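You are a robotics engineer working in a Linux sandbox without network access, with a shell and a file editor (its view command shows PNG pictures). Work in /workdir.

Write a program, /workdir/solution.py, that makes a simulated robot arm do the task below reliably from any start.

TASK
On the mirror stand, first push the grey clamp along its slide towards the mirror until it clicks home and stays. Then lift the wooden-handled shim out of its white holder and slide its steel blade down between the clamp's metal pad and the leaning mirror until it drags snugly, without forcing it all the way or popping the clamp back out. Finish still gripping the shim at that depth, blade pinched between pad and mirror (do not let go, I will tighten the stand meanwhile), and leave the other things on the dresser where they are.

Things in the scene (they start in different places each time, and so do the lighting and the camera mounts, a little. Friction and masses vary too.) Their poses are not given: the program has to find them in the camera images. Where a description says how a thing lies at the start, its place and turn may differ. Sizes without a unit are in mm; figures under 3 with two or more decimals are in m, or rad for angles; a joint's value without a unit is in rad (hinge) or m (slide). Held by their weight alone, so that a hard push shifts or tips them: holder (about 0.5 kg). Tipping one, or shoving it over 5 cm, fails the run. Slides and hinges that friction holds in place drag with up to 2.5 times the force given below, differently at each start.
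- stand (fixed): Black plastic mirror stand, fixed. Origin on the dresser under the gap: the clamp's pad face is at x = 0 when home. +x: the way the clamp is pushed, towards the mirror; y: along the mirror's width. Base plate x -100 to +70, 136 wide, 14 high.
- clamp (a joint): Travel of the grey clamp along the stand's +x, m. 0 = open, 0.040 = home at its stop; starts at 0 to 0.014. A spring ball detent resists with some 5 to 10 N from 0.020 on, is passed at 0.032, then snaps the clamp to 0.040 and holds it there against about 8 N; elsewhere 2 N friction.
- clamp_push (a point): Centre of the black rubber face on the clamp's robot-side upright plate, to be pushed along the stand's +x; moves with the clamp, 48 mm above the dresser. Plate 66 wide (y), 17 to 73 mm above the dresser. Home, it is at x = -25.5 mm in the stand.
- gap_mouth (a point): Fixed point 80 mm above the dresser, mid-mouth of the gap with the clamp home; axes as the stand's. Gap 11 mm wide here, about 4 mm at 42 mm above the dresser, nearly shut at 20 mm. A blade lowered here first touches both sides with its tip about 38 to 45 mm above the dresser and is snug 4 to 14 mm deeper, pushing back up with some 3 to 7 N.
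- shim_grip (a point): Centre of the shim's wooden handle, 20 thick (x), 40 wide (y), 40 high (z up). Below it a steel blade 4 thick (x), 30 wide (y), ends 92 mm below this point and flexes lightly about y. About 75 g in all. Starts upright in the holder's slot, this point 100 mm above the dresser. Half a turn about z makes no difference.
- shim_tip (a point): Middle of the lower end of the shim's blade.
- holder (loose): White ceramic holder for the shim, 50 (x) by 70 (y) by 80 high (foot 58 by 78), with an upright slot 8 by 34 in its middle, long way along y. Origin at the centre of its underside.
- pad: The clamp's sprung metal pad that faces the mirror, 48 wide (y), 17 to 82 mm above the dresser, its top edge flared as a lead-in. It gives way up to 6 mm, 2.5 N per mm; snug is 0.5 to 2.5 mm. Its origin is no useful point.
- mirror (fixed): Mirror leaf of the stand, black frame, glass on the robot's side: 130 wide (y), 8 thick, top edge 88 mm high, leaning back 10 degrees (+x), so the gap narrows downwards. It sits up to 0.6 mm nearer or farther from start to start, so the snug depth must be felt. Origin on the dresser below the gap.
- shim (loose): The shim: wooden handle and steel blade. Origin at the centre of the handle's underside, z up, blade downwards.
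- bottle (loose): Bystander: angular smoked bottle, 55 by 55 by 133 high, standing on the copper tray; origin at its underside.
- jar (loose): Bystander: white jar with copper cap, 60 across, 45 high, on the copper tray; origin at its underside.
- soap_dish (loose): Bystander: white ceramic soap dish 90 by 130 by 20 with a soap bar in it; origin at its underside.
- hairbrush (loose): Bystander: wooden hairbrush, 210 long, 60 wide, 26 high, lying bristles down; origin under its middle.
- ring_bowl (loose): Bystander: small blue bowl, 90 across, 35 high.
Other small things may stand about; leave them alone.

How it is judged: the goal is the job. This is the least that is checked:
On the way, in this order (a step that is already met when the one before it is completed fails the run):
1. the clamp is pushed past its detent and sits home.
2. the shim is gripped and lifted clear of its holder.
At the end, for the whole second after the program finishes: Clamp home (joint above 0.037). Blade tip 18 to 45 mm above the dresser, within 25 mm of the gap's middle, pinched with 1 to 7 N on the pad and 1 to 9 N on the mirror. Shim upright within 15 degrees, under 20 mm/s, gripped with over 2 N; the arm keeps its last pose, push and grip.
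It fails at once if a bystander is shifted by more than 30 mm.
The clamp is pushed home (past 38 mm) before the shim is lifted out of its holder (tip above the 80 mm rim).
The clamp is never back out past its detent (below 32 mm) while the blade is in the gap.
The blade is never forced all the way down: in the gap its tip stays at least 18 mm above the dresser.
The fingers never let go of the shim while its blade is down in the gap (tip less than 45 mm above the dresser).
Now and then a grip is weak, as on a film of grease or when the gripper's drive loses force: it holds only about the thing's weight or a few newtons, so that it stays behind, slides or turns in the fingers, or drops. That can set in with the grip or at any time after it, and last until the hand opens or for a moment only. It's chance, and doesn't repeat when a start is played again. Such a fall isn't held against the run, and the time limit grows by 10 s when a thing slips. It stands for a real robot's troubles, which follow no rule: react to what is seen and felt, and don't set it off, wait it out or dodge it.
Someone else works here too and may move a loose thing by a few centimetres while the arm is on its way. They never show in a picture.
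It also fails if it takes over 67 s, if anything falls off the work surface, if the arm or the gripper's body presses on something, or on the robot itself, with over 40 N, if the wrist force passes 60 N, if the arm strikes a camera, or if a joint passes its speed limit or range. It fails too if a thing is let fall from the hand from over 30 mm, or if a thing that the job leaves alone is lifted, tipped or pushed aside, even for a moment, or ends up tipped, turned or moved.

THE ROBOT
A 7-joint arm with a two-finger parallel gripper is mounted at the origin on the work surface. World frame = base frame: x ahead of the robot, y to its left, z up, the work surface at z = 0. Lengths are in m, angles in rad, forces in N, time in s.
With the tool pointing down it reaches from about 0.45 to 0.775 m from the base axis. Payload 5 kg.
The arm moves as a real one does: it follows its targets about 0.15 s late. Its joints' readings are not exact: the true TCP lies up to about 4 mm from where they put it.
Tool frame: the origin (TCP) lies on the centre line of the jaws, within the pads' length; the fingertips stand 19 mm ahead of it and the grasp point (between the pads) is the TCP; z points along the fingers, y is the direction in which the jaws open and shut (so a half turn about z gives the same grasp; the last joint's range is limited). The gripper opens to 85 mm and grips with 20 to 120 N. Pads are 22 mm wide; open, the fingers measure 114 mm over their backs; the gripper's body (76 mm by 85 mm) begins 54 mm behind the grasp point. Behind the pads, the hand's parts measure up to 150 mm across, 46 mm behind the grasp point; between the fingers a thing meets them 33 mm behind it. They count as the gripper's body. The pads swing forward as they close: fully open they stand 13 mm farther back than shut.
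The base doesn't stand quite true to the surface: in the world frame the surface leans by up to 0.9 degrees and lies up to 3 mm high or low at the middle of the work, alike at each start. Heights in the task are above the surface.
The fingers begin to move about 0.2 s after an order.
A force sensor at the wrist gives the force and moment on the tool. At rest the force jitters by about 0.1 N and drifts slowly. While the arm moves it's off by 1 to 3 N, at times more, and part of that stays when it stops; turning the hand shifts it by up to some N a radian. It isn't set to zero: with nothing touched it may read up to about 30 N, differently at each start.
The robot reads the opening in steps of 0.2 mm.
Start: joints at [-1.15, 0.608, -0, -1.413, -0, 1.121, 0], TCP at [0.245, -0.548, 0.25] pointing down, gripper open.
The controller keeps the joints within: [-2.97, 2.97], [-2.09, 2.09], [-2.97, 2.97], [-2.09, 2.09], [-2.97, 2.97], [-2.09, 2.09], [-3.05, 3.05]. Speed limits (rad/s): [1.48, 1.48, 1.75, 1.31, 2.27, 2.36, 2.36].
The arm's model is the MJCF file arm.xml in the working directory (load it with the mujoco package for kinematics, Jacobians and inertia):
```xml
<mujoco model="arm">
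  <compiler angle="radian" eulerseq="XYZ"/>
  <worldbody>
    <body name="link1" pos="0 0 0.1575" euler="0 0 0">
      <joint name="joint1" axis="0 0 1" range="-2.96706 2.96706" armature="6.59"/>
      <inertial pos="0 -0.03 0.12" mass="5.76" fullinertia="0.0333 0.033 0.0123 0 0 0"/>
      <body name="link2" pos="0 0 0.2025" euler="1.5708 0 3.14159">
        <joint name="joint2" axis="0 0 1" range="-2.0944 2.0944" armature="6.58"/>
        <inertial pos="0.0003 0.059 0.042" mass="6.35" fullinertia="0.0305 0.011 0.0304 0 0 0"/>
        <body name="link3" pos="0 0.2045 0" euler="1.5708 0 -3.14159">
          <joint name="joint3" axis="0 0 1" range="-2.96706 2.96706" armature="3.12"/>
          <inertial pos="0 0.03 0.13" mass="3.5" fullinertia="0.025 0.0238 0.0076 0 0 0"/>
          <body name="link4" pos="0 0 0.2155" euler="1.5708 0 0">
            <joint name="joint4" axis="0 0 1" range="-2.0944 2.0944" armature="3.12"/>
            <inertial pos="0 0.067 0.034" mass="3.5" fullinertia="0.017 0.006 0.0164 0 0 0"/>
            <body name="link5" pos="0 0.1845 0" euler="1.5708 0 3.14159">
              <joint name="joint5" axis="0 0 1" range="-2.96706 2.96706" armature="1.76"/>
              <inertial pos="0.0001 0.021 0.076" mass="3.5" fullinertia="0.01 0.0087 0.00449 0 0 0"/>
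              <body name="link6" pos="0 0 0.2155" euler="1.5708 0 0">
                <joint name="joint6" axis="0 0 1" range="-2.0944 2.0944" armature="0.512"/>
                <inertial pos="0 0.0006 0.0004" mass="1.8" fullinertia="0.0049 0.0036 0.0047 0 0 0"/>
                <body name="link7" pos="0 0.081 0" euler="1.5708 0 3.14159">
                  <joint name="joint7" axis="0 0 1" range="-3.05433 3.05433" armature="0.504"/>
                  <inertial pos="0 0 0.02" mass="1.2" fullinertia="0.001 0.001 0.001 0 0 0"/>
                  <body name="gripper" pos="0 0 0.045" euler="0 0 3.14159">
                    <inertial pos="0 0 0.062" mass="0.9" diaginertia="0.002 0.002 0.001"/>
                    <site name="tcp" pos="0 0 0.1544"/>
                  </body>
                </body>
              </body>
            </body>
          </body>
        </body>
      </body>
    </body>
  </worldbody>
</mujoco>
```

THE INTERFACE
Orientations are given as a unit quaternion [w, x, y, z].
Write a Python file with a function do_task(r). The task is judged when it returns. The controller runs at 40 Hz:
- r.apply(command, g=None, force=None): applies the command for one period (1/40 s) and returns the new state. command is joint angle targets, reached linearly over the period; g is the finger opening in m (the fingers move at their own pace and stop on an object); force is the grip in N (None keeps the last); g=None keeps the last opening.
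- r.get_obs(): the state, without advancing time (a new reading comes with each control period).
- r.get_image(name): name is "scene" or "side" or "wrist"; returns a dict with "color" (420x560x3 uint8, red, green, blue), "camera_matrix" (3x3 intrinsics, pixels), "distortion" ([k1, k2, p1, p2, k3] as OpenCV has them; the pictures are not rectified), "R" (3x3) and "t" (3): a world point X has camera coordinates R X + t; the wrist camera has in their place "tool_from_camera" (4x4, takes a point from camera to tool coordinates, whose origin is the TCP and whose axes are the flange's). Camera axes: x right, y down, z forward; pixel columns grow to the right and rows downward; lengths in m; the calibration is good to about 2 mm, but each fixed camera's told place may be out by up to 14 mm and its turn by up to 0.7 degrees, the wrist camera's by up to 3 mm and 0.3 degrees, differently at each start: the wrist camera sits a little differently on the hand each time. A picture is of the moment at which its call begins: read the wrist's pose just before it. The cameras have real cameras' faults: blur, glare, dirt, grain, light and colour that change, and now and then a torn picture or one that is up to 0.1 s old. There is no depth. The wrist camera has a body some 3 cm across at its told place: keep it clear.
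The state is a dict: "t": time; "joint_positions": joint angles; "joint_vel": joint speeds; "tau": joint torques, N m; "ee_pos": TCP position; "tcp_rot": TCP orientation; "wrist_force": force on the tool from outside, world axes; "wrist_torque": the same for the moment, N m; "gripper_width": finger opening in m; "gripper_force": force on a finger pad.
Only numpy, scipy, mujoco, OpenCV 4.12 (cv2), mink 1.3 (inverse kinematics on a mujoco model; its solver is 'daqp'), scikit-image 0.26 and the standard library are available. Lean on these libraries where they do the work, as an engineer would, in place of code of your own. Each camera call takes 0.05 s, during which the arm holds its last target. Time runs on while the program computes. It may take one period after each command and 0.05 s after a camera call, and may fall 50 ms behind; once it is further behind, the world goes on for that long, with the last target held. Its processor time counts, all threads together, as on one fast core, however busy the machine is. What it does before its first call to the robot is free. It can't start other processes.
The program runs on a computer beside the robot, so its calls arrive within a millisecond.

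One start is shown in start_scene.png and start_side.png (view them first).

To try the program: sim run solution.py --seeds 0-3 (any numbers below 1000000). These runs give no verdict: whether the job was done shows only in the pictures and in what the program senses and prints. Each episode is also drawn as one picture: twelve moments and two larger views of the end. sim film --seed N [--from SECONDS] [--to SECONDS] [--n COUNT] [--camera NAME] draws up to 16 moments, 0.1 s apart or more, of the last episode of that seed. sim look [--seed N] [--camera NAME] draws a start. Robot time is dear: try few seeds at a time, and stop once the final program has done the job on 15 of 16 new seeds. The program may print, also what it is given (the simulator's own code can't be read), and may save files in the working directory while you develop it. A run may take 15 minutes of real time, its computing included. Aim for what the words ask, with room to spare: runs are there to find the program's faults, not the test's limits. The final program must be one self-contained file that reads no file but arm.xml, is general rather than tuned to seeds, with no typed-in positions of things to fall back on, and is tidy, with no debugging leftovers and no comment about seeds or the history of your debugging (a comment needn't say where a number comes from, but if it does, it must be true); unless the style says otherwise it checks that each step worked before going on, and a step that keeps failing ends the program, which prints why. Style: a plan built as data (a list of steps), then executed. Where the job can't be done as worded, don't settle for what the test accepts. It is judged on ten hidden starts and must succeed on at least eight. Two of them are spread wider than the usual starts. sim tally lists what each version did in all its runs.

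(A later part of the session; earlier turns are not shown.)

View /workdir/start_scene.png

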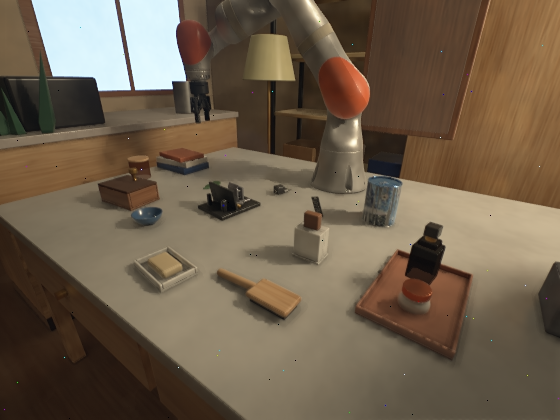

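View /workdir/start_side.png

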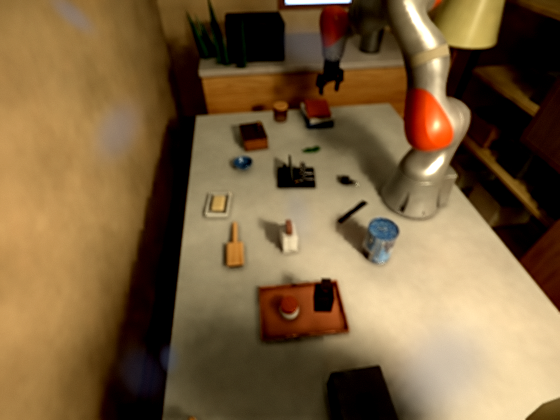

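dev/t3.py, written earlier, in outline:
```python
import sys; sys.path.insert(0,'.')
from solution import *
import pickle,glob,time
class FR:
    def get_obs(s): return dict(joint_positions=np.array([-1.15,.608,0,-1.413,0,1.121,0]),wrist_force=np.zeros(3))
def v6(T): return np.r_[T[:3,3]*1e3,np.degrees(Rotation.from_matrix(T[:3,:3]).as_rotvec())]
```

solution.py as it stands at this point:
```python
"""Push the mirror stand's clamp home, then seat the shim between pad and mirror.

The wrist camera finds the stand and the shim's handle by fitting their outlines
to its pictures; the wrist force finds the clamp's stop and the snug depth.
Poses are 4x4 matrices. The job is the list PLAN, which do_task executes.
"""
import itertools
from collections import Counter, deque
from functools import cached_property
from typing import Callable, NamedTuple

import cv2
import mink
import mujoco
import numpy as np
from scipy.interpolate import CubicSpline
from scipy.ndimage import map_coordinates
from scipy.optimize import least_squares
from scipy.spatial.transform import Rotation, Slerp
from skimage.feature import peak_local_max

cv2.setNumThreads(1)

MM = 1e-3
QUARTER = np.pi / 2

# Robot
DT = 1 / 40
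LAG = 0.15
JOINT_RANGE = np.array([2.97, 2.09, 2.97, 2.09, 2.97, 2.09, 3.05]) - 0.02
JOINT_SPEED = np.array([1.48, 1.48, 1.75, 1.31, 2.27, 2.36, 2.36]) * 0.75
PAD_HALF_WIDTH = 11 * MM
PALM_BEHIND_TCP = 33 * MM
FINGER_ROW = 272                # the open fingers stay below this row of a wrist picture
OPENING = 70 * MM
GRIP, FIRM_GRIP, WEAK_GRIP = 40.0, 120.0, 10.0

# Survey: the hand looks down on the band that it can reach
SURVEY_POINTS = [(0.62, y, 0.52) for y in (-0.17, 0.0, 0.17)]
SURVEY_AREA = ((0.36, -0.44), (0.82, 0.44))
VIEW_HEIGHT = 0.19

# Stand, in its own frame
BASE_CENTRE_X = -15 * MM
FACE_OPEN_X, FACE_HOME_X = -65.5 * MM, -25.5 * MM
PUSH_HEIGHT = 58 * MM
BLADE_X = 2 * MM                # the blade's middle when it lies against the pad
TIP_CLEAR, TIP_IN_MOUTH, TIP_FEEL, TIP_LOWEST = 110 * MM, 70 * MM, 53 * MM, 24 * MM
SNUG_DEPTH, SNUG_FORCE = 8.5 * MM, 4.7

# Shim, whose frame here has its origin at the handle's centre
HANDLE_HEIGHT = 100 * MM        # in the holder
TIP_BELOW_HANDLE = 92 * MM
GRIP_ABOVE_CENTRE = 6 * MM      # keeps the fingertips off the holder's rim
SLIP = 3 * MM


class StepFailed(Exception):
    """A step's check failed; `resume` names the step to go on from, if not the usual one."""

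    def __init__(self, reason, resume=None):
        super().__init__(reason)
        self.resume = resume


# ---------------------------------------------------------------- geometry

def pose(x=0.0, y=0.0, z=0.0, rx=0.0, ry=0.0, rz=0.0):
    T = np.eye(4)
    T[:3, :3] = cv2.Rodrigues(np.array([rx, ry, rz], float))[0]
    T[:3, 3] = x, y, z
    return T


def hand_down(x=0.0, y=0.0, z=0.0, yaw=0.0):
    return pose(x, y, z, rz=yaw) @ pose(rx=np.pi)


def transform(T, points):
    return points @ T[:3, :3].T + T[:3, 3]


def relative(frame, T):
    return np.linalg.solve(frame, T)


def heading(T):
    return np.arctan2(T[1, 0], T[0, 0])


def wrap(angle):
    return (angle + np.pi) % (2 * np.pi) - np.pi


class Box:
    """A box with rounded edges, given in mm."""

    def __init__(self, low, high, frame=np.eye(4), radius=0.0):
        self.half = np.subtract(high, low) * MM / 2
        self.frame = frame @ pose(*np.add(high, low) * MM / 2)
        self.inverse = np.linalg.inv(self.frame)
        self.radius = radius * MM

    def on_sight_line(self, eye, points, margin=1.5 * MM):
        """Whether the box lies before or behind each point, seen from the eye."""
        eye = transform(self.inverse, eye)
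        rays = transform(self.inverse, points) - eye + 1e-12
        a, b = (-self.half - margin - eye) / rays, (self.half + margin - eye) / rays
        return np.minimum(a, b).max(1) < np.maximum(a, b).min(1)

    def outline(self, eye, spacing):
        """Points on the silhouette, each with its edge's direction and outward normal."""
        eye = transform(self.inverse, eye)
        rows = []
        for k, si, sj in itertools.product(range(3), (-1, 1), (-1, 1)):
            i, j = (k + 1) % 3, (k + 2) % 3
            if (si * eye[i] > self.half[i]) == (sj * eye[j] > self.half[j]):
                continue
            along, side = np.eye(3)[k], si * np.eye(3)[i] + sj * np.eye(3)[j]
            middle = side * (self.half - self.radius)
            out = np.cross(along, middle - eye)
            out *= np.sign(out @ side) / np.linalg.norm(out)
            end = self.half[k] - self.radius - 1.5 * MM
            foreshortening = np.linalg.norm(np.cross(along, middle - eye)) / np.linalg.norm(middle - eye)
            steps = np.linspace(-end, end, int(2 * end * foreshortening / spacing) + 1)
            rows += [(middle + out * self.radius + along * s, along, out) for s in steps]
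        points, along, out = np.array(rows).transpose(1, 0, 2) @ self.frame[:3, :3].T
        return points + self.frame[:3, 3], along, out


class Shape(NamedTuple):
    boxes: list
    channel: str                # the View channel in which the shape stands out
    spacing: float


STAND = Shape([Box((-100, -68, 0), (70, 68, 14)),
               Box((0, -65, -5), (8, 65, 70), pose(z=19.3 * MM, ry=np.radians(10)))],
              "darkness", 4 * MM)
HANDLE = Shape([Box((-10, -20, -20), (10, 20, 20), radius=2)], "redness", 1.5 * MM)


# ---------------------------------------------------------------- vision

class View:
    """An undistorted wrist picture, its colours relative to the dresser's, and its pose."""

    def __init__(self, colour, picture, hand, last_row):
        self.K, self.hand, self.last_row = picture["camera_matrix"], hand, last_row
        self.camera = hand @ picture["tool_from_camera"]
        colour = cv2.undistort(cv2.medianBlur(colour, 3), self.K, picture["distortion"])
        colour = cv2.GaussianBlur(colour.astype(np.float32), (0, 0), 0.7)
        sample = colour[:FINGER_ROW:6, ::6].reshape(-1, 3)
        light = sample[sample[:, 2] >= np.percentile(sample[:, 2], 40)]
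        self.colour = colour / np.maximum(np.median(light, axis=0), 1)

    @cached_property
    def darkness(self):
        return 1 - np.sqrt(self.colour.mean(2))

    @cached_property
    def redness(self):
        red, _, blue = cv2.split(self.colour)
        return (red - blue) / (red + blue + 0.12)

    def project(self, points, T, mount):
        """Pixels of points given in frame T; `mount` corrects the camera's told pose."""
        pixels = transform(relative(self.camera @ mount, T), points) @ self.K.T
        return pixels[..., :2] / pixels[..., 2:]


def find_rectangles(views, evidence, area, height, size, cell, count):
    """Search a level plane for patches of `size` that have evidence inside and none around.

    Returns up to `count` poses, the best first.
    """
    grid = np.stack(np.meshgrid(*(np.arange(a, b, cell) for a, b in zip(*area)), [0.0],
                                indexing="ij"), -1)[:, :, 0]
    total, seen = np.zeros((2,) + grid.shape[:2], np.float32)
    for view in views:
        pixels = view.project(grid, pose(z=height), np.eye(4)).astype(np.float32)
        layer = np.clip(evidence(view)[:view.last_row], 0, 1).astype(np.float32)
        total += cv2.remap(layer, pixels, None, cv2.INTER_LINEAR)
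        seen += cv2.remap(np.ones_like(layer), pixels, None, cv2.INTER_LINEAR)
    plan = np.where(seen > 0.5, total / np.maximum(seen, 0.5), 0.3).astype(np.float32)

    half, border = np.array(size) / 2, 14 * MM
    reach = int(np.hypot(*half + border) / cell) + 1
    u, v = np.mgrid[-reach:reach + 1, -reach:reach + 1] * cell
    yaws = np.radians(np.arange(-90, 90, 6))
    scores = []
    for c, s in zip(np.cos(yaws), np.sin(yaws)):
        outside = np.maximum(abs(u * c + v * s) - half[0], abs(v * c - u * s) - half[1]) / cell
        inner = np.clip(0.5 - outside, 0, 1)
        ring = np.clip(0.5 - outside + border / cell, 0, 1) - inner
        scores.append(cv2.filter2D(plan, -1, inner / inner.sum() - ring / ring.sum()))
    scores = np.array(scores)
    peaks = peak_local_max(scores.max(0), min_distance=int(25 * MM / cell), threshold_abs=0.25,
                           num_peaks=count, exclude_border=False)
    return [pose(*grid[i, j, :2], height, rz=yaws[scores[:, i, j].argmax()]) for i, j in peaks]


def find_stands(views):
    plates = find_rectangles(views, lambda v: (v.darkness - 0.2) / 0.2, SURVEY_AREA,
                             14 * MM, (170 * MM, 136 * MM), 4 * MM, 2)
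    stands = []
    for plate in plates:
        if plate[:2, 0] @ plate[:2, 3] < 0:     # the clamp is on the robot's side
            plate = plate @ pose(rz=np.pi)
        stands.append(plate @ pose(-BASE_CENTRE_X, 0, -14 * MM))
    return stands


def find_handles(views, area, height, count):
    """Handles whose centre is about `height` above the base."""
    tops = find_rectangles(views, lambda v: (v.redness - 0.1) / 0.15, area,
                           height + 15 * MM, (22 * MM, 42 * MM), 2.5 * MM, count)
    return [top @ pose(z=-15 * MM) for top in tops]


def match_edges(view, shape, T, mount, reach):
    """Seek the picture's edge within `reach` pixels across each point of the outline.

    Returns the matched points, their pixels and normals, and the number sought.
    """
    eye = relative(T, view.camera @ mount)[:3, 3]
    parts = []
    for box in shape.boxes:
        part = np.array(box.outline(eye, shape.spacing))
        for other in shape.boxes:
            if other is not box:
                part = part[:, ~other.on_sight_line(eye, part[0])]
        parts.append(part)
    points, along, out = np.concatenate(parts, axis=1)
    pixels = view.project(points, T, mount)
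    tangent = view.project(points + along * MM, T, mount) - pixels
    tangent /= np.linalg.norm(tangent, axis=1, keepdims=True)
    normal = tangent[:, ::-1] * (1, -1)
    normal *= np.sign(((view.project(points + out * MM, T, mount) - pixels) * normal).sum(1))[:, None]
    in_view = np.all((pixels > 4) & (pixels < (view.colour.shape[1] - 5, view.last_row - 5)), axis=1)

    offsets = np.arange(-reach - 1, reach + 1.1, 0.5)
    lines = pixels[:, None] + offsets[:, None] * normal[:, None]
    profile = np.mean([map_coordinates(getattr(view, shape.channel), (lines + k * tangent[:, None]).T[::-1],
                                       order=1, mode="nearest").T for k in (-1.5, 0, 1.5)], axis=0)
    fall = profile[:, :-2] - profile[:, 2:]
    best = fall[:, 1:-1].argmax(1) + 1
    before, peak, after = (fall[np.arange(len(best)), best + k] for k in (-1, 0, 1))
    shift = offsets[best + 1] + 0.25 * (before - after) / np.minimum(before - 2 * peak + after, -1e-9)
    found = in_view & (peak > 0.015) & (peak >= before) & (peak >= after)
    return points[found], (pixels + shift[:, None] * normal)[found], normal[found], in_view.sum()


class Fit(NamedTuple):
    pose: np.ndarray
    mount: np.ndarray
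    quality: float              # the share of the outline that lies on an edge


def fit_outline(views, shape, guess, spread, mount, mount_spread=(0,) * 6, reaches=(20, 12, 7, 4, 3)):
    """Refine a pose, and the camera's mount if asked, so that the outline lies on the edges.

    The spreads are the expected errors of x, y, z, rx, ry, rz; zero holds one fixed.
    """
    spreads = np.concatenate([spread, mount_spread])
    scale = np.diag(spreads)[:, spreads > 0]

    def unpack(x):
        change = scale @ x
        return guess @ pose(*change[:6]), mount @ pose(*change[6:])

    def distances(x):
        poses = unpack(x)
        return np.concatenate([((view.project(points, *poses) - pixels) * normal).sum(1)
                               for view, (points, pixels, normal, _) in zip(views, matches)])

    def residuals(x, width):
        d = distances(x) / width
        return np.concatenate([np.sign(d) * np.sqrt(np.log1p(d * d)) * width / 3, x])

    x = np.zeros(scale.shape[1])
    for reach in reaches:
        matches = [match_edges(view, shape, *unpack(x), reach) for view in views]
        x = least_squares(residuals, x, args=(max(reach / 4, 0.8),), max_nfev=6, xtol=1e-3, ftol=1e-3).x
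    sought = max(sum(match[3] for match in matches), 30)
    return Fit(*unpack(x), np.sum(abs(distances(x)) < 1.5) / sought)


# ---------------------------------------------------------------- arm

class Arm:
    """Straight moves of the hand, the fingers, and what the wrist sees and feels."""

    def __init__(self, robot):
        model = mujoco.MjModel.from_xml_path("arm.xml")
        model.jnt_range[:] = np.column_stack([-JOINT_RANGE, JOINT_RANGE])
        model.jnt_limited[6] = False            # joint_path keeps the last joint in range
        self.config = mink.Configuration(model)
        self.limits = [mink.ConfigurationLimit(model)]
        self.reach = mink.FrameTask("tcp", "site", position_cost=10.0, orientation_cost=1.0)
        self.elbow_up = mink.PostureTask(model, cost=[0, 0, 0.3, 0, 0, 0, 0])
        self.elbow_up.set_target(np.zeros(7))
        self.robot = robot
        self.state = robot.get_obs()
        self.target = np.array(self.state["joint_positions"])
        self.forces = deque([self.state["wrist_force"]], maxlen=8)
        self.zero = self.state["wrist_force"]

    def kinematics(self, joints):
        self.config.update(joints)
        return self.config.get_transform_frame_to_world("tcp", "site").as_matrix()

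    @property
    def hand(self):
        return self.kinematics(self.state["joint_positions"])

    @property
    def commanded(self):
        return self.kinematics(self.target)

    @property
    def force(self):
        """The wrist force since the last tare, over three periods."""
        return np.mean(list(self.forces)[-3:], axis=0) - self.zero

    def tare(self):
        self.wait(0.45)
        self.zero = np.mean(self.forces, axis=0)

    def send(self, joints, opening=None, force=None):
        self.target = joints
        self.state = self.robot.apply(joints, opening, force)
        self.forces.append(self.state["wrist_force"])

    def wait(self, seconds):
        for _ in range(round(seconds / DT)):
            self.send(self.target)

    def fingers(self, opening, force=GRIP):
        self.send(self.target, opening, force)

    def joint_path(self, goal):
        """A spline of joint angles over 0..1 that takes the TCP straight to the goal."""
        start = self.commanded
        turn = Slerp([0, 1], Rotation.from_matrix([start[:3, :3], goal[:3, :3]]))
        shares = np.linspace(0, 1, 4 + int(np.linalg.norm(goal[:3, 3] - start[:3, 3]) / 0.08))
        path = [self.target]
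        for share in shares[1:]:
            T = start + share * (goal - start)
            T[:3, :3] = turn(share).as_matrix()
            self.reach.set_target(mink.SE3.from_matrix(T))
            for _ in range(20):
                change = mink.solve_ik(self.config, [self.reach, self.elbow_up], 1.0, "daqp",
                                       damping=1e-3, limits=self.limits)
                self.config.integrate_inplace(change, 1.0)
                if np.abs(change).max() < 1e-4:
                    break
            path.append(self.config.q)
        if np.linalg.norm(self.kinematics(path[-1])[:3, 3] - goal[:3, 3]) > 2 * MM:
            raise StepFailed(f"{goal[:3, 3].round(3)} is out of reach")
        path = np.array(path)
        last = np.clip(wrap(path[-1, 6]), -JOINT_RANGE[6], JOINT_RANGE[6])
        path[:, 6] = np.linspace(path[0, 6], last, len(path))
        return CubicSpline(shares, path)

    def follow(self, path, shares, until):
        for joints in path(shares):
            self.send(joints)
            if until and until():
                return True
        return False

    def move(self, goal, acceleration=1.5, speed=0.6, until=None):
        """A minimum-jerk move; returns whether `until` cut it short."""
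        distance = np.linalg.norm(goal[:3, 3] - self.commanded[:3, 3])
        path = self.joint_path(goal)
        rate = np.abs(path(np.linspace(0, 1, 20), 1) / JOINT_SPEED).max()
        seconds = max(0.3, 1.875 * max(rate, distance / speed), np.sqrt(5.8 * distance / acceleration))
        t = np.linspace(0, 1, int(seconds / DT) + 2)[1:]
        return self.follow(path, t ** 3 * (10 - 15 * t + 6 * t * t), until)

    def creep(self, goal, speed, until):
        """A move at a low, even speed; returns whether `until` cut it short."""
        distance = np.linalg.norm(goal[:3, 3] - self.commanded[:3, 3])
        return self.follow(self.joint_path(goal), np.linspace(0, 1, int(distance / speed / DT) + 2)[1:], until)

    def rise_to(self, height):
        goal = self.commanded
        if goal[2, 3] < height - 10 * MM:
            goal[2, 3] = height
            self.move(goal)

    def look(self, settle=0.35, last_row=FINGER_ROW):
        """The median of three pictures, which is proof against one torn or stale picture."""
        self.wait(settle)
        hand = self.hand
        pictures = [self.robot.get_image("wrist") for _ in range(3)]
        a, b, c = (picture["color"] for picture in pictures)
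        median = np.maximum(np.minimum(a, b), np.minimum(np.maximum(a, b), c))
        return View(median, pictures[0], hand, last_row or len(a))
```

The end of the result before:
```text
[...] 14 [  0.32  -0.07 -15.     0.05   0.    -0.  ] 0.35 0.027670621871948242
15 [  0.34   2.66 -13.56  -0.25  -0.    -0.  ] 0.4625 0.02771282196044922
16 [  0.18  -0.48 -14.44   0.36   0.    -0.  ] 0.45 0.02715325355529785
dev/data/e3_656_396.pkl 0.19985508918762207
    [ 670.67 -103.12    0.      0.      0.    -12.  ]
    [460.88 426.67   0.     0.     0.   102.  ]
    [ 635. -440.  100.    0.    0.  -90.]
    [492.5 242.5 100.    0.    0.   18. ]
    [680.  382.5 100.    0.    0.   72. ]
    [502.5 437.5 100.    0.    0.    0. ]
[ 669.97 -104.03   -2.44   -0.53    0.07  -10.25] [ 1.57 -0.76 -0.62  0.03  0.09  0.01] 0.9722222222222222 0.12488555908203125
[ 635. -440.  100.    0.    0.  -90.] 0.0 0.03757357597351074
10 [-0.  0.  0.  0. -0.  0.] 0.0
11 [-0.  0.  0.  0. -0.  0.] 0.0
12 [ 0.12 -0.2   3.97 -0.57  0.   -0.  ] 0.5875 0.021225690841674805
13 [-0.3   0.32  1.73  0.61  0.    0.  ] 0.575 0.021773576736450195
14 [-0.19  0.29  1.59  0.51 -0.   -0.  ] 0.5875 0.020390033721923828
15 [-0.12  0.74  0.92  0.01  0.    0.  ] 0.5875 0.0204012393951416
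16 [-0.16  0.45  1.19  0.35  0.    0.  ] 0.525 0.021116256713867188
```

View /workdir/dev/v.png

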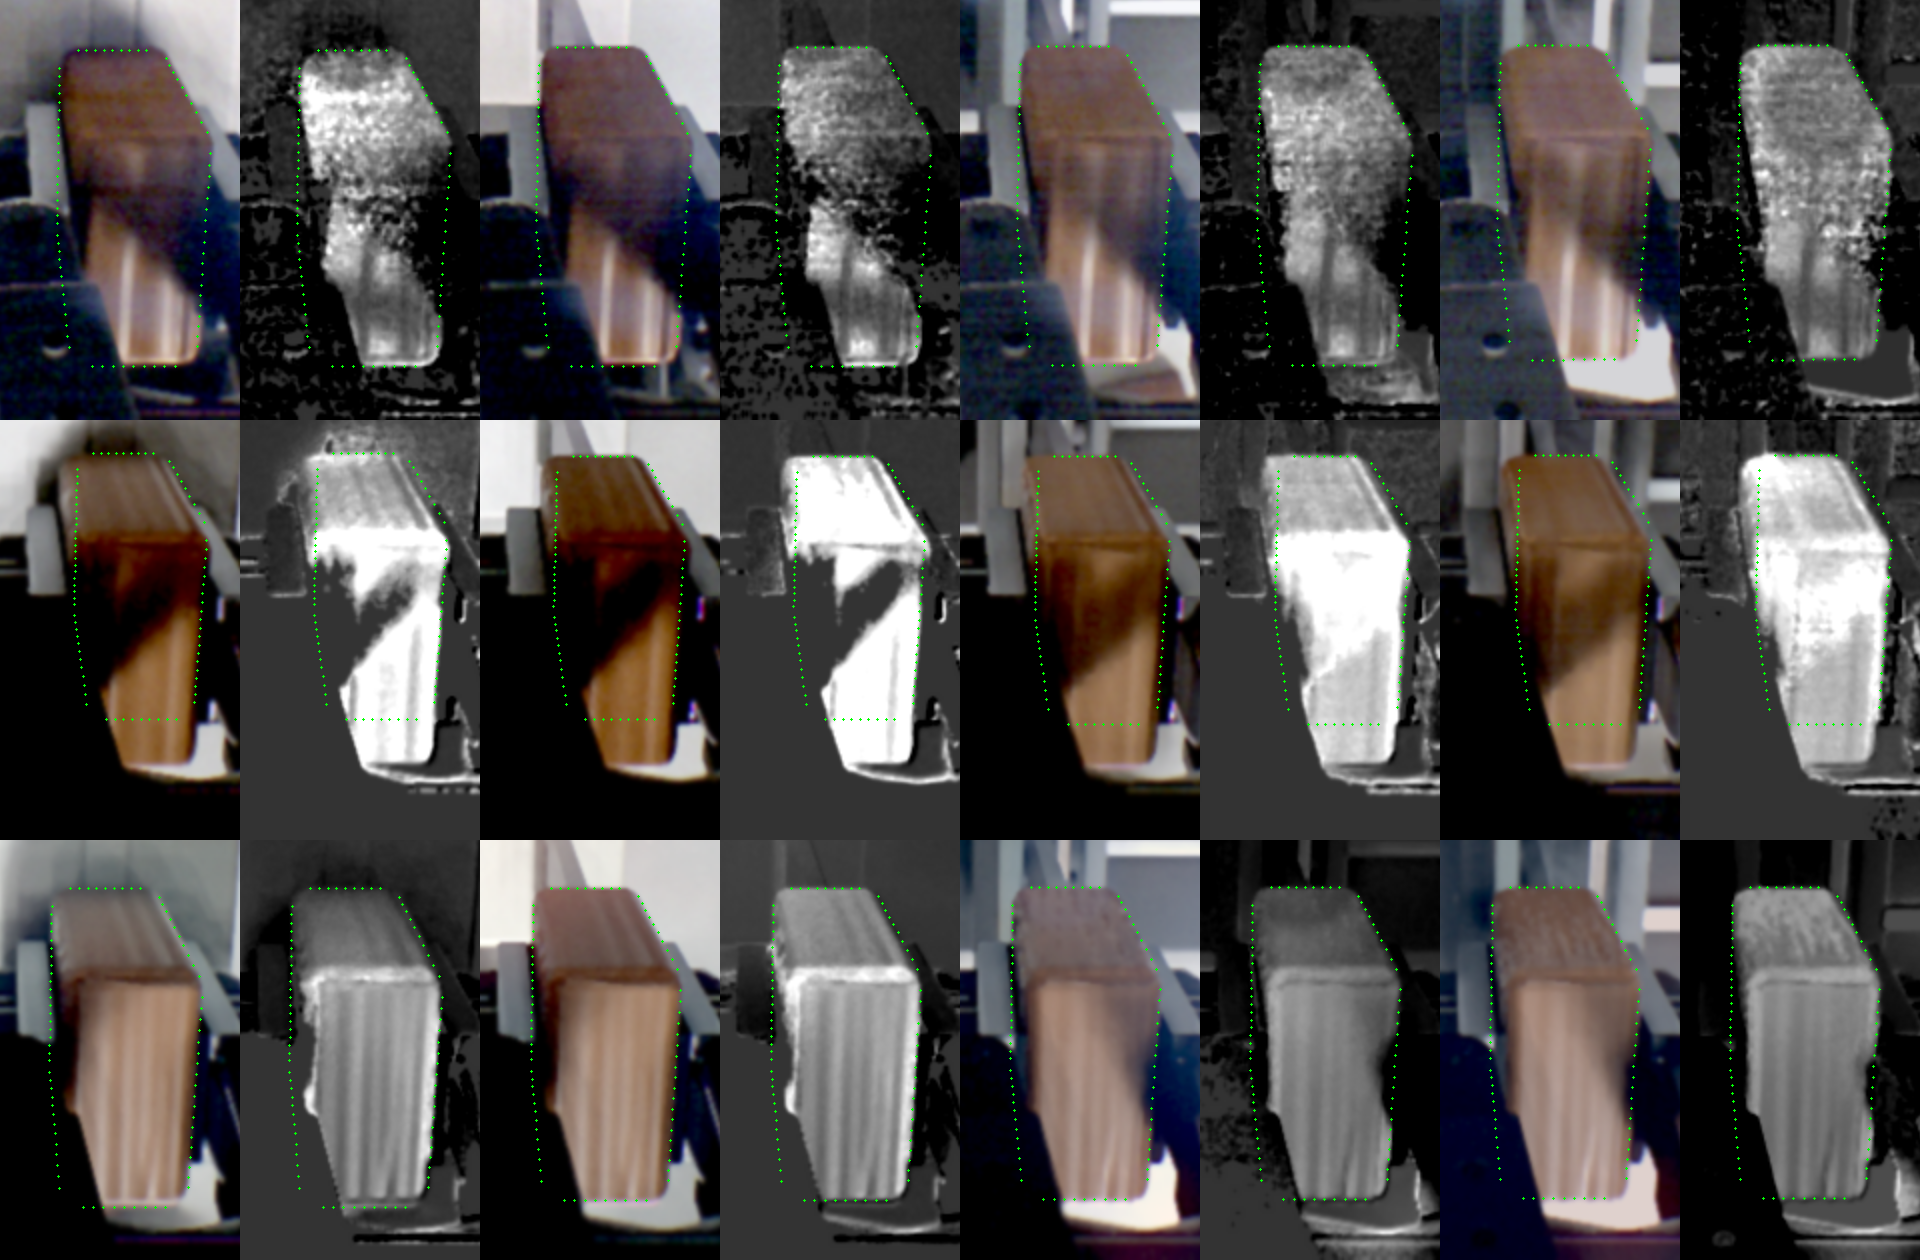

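```bash
cd /workdir; python - <<'EOF'
s=open('solution.py').read()
a=s.index('def find_rectangles'); b=s.index('def match_edges')
rough='''def find_rectangles(views, evidence, area, height, size, cell, count):
    """Search a level plane for patches of `size` that have evidence inside and none around.

    Returns up to `count` poses, the best first.
    """
    grid = np.stack(np.meshgrid(*(np.arange(a, b, cell) for a, b in zip(*area)), [0.0],
                                indexing="ij"), -1)[:, :, 0]
    layers = [cv2.remap(np.clip(evidence(view)[:view.last_row], 0, 1),
                        view.project(grid, pose(z=height), np.eye(4)).astype(np.float32),
                        None, cv2.INTER_LINEAR, borderValue=np.nan) for view in views]
    plan = np.nan_to_num((2 * np.fmin.reduce(layers) + np.fmax.reduce(layers)) / 3, nan=0.4)

    half, border = np.array(size) / 2, 14 * MM
    reach = int(np.hypot(*half + border) / cell) + 1
    u, v = np.mgrid[-reach:reach + 1, -reach:reach + 1] * cell
    yaws = np.radians(np.arange(-90, 90, 6))
    scores = []
    for c, s in zip(np.cos(yaws), np.sin(yaws)):
        outside = np.maximum(abs(u * c + v * s) - half[0], abs(v * c - u * s) - half[1]) / cell
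        inner = np.clip(0.5 - outside, 0, 1)
        ring = np.clip(0.5 - outside + border / cell, 0, 1) - inner
        scores.append(cv2.filter2D(plan, -1, inner / inner.sum() - ring / ring.sum()))
    scores = np.array(scores)
    peaks = peak_local_max(scores.max(0), min_distance=int(25 * MM / cell), threshold_abs=0.2,
                           num_peaks=count, exclude_border=False)
    return [pose(*grid[i, j, :2], height, rz=yaws[scores[:, i, j].argmax()]) for i, j in peaks]


def find_stands(views):
    """Fits of the stand to the survey's views, the best first."""
    plates = find_rectangles(views, lambda v: (v.darkness - 0.3) / 0.2, SURVEY_AREA,
                             14 * MM, (170 * MM, 136 * MM), 4 * MM, 2)
    fits = []
    for plate, turn in itertools.product(plates, np.arange(4) * QUARTER):
        guess = plate @ pose(rz=turn) @ pose(-BASE_CENTRE_X, 0, -14 * MM)
        if guess[:2, 0] @ guess[:2, 3] > 0:     # the clamp is on the robot's side
            fits.append(fit_outline(views, STAND, guess, (0.03, 0.03, 0.004, 0, 0, 0.3), np.eye(4)))
    return sorted(fits, key=lambda fit: -fit.quality)


def find_handles(views, area, height, count, mount, tilt=np.eye(4)):
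    """Fits of upright handles whose centre is at about `height`, the best first."""
    tops = find_rectangles(views, lambda v: (v.redness - 0.1) / 0.15, area,
                           height + 15 * MM, (22 * MM, 42 * MM), 2.5 * MM, count)
    fits = [fit_outline(views, HANDLE, pose(*top[:2, 3], height) @ tilt @ pose(rz=heading(top)),
                        (0.02, 0.02, 0.003, 0, 0, 0.3), mount, reaches=(12, 8, 5, 3, 3)) for top in tops]
    return sorted(fits, key=lambda fit: -fit.quality)


'''
c=s.index('# ---------------------------------------------------------------- arm')
s=s[:a]+s[b:c]+rough+s[c:]
open('solution.py','w').write(s)
EOF
cat > dev/t4.py <<'EOF'
from t3 import *
for f in sorted(glob.glob('dev/data/e[23]*')):
    S=pickle.load(open(f,'rb')); n=2
    if 'e3' in f: S=S['S']; n=3
    t=time.time(); V=[mk(s) for s in S[:n]]; st=find_stands(V); h=find_handles(V,SURVEY_AREA,.1,6,np.eye(4)); print(f,time.time()-t)
    for x in st+h: print('   ',v6(x.pose),round(x.quality,2))
    if n==2: continue
    F=fit_outline([mk(s) for s in S[3:6]],STAND,st[0].pose,[.01,.01,.005,.015,.015,.1],np.eye(4),[.002]*3+[.004]*3); print(v6(F.pose),v6(F.mount),F.quality)
    H=fit_outline([mk(s) for s in S[8:10]],HANDLE,h[0].pose,[.02,.02,.004,0,0,.3],F.mount); print(v6(H.pose),H.quality)
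    for k in (10,11):
        H2=fit_outline([mk(S[k],420)],HANDLE,H.pose,[.01,.01,.002,0,0,.1],F.mount); print(k,v6(relative(H.pose,H2.pose)),H2.quality)
    for k in range(12,17):
        v=mk(S[k],420); g=v.hand@np.linalg.inv(hand_down(z=.006,yaw=-QUARTER))
        H2=fit_outline([v],HANDLE,g,[.0005,.0005,.01,.03,0,0],F.mount); print(k,v6(relative(g,H2.pose)),H2.quality)
EOF
OMP_NUM_THREADS=1 python dev/t4.py
```

```text
dev/data/e2_520_372.pkl 0.5451641082763672
    [ 526.36 -126.38   -3.06    0.      0.      8.74] 0.92
    [ 533.62 -158.03   -0.78    0.      0.    -81.14] 0.66
    [591.97 402.55  -0.05   0.     0.    -6.04] 0.65
    [597.38 434.11   0.19   0.     0.    83.79] 0.64
    [515.68  90.51  97.44   0.     0.     2.01] 0.89
    [754.01 222.13 100.02   0.     0.    -7.98] 0.67
    [651.33 313.59 100.09   0.     0.    -2.83] 0.46
    [748.94 133.74 100.19   0.     0.     8.05] 0.38
    [647.57 386.74 100.16   0.     0.    79.24] 0.35
    [519.97 310.15  99.94   0.     0.    64.32] 0.15
dev/data/e2_520_616.pkl 0.5151212215423584
    [512.55 127.57  -3.51   0.     0.    -4.39] 0.68
    [643.35 454.43  -0.17   0.     0.    98.42] 0.58
    [675.62 426.89  -0.09   0.     0.     8.55] 0.4
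    [520.37 127.89  -0.74   0.     0.    78.8 ] 0.25
    [543.06 -55.11  99.71   0.     0.   -12.3 ] 0.83
    [743.09 210.5   99.76   0.     0.    16.72] 0.77
    [567.67 395.41 100.26   0.     0.    83.25] 0.54
    [740.65 257.26 100.01   0.     0.   -74.79] 0.52
    [565.59 336.9  100.35   0.     0.    18.06] 0.45
    [695.2  340.44  99.85   0.     0.    -2.62] 0.41
dev/data/e2_540_720.pkl 0.5541563034057617
    [553.96 219.87  -2.24   0.     0.   -15.62] 0.85
    [564.87 250.88  -2.71   0.     0.    74.19] 0.54
    [ 669.54 -423.7    -0.03   -0.     -0.    -90.78] 0.24
    [ 682.73 -412.14   -0.02    0.      0.    -23.66] 0.21
    [ 525.23 -178.72   99.21    0.      0.    -22.26] 0.86
    [736.48 236.61  99.98   0.     0.   -79.03] 0.53
    [536.09 369.03 100.24   0.     0.   -82.46] 0.5
    [677.71 356.44 100.05   0.     0.   -71.2 ] 0.41
    [741.28 179.91  99.9    0.     0.   -79.4 ] 0.28
    [512.41 318.54 100.08   0.     0.     8.63] 0.27
dev/data/e2_656_400.pkl 0.616863489151001
    [ 671.03 -102.59   -2.39    0.      0.    -10.09] 0.8
    [460.84 458.01   0.16   0.     0.   -19.91] 0.64
    [434.57 470.31   0.21   0.     0.    98.05] 0.18
    [667.05 -89.69  -0.45   0.     0.    62.68] 0.16
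    [748.81 240.38 100.     0.     0.    -8.2 ] 0.66
    [520.2  310.57 100.58   0.     0.    68.34] 0.57
    [646.76 269.61 100.06   0.     0.   -23.55] 0.45
    [676.93 343.02 100.09   0.     0.   -22.42] 0.41
    [615.36 342.41 100.08   0.     0.    49.65] 0.4
    [742.03 187.08  99.86   0.     0.    -1.73] 0.34
dev/data/e3_504_616.pkl 0.7225596904754639
    [513.65 127.52  -4.65   0.     0.    -4.27] 0.81
    [646.13 422.23  -0.31   0.     0.     8.24] 0.48
    [514.43 125.19  -4.14   0.     0.    85.54] 0.4
    [647.88 460.85   0.39   0.     0.    91.77] 0.31
    [543.05 -55.13  99.59   0.     0.   -11.69] 0.77
    [ 656.8  -430.94  100.17    0.      0.     29.7 ] 0.56
    [ 601.11 -435.99  100.      0.      0.    -62.14] 0.5
    [695.65 367.31  99.94   0.     0.     5.61] 0.43
    [758.9  213.27  99.66   0.     0.   -76.13] 0.24
    [746.29 250.08  99.93   0.     0.   -75.35] 0.23
[517.03 127.59  -2.57  -0.2   -0.08  -4.4 ] [ 0.49 -0.77  0.13  0.03  0.03  0.  ] 0.962882096069869
[543.49 -54.69  98.69   0.     0.    -9.47] 0.9225352112676056
10 [-0.51  1.47 -0.08  0.    0.    1.31] 0.9113924050632911
11 [-0.79  2.45  0.84  0.    0.    1.05] 0.75
12 [-0.05  0.11  2.9   0.56 -0.   -0.  ] 0.55
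13 [-0.01 -0.04  2.95 -0.22  0.    0.  ] 0.5375
14 [-0.2  -0.12  2.83 -0.63  0.   -0.  ] 0.7375
15 [-0.41  0.04  1.15  0.26 -0.    0.  ] 0.7625
16 [-0.3  -0.05  1.63  0.1  -0.   -0.  ] 0.65
dev/data/e3_512_368.pkl 0.6906838417053223
    [ 526.41 -126.98   -5.76    0.      0.      8.9 ] 0.93
    [597.48 434.68  -2.56   0.     0.    84.34] 0.54
    [592.31 403.34  -3.09   0.     0.    -5.6 ] 0.54
    [ 528.03 -124.21   -5.02    0.      0.    -81.03] 0.5
    [517.05  89.25  97.25   0.     0.    -0.01] 0.74
    [ 651.02 -381.11  100.07    0.      0.    -73.96] 0.54
    [642.27 321.88  98.78  -0.    -0.   -96.27] 0.47
    [ 583.07 -410.67  100.06    0.      0.    -28.37] 0.43
    [752.57 107.07  98.8    0.     0.     0.08] 0.43
    [767.92 221.05  99.69   0.     0.    81.25] 0.4
[ 525.47 -125.77   -4.44   -0.27   -0.07    8.95] [ 0.41  0.93  0.49 -0.09  0.01  0.01] 0.9806034482758621
[515.82  91.58  94.91   0.     0.    -1.68] 0.7112676056338029
10 [-0.23  0.69 -0.45  0.    0.    0.63] 0.6363636363636364
11 [-0.51  1.01 -0.18  0.    0.    1.27] 0.8860759493670886
12 [ 0.25  0.17 -0.   -0.02 -0.    0.  ] 0.5443037974683544
13 [ 0.31  0.33  0.07  0.77  0.   -0.  ] 0.5555555555555556
14 [ 0.03  0.18  0.55  0.53  0.   -0.  ] 0.5063291139240507
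15 [-0.16  0.12  0.66  0.44  0.   -0.  ] 0.55
16 [ 0.    0.06  1.65 -0.12  0.   -0.  ] 0.525
dev/data/e3_656_396.pkl 0.7453303337097168
    [ 670.93 -103.07   -3.96    0.      0.    -10.05] 0.82
    [453.83 431.94  -0.38   0.     0.    70.08] 0.43
    [ 673.39 -105.94   -2.81    0.      0.     79.83] 0.4
    [454.94 452.75   0.11   0.     0.   -14.29] 0.29
    [490.   242.4   98.23   0.     0.    20.42] 0.65
    [ 633.09 -457.42   99.91    0.      0.    -86.82] 0.65
    [677.21 380.61  98.47   0.     0.    67.57] 0.46
    [507.64 440.58  99.92   0.     0.   -19.96] 0.4
    [761.04 240.55  99.58   0.     0.    79.67] 0.36
    [755.99 205.22  99.89   0.     0.    80.79] 0.29
[ 669.98 -104.03   -3.02   -0.53    0.08  -10.25] [ 1.58 -0.9  -0.1   0.03  0.09  0.01] 0.9722222222222222
[492.97 244.39  94.34   0.     0.    19.09] 0.8865248226950354
10 [-0.28  0.97 -0.    0.    0.    0.53] 0.6883116883116883
11 [-0.49  0.85  0.61  0.    0.   -0.21] 0.5875
12 [-0.02 -0.05  2.72 -0.15 -0.    0.  ] 0.55
13 [-0.23  0.09  1.52  0.6  -0.   -0.  ] 0.575
14 [-0.14  0.1   1.36  0.52  0.    0.  ] 0.6
15 [-0.04  0.19  1.16  0.46 -0.    0.  ] 0.5875
16 [-0.07  0.13  1.12  0.36 -0.    0.  ] 0.5
```

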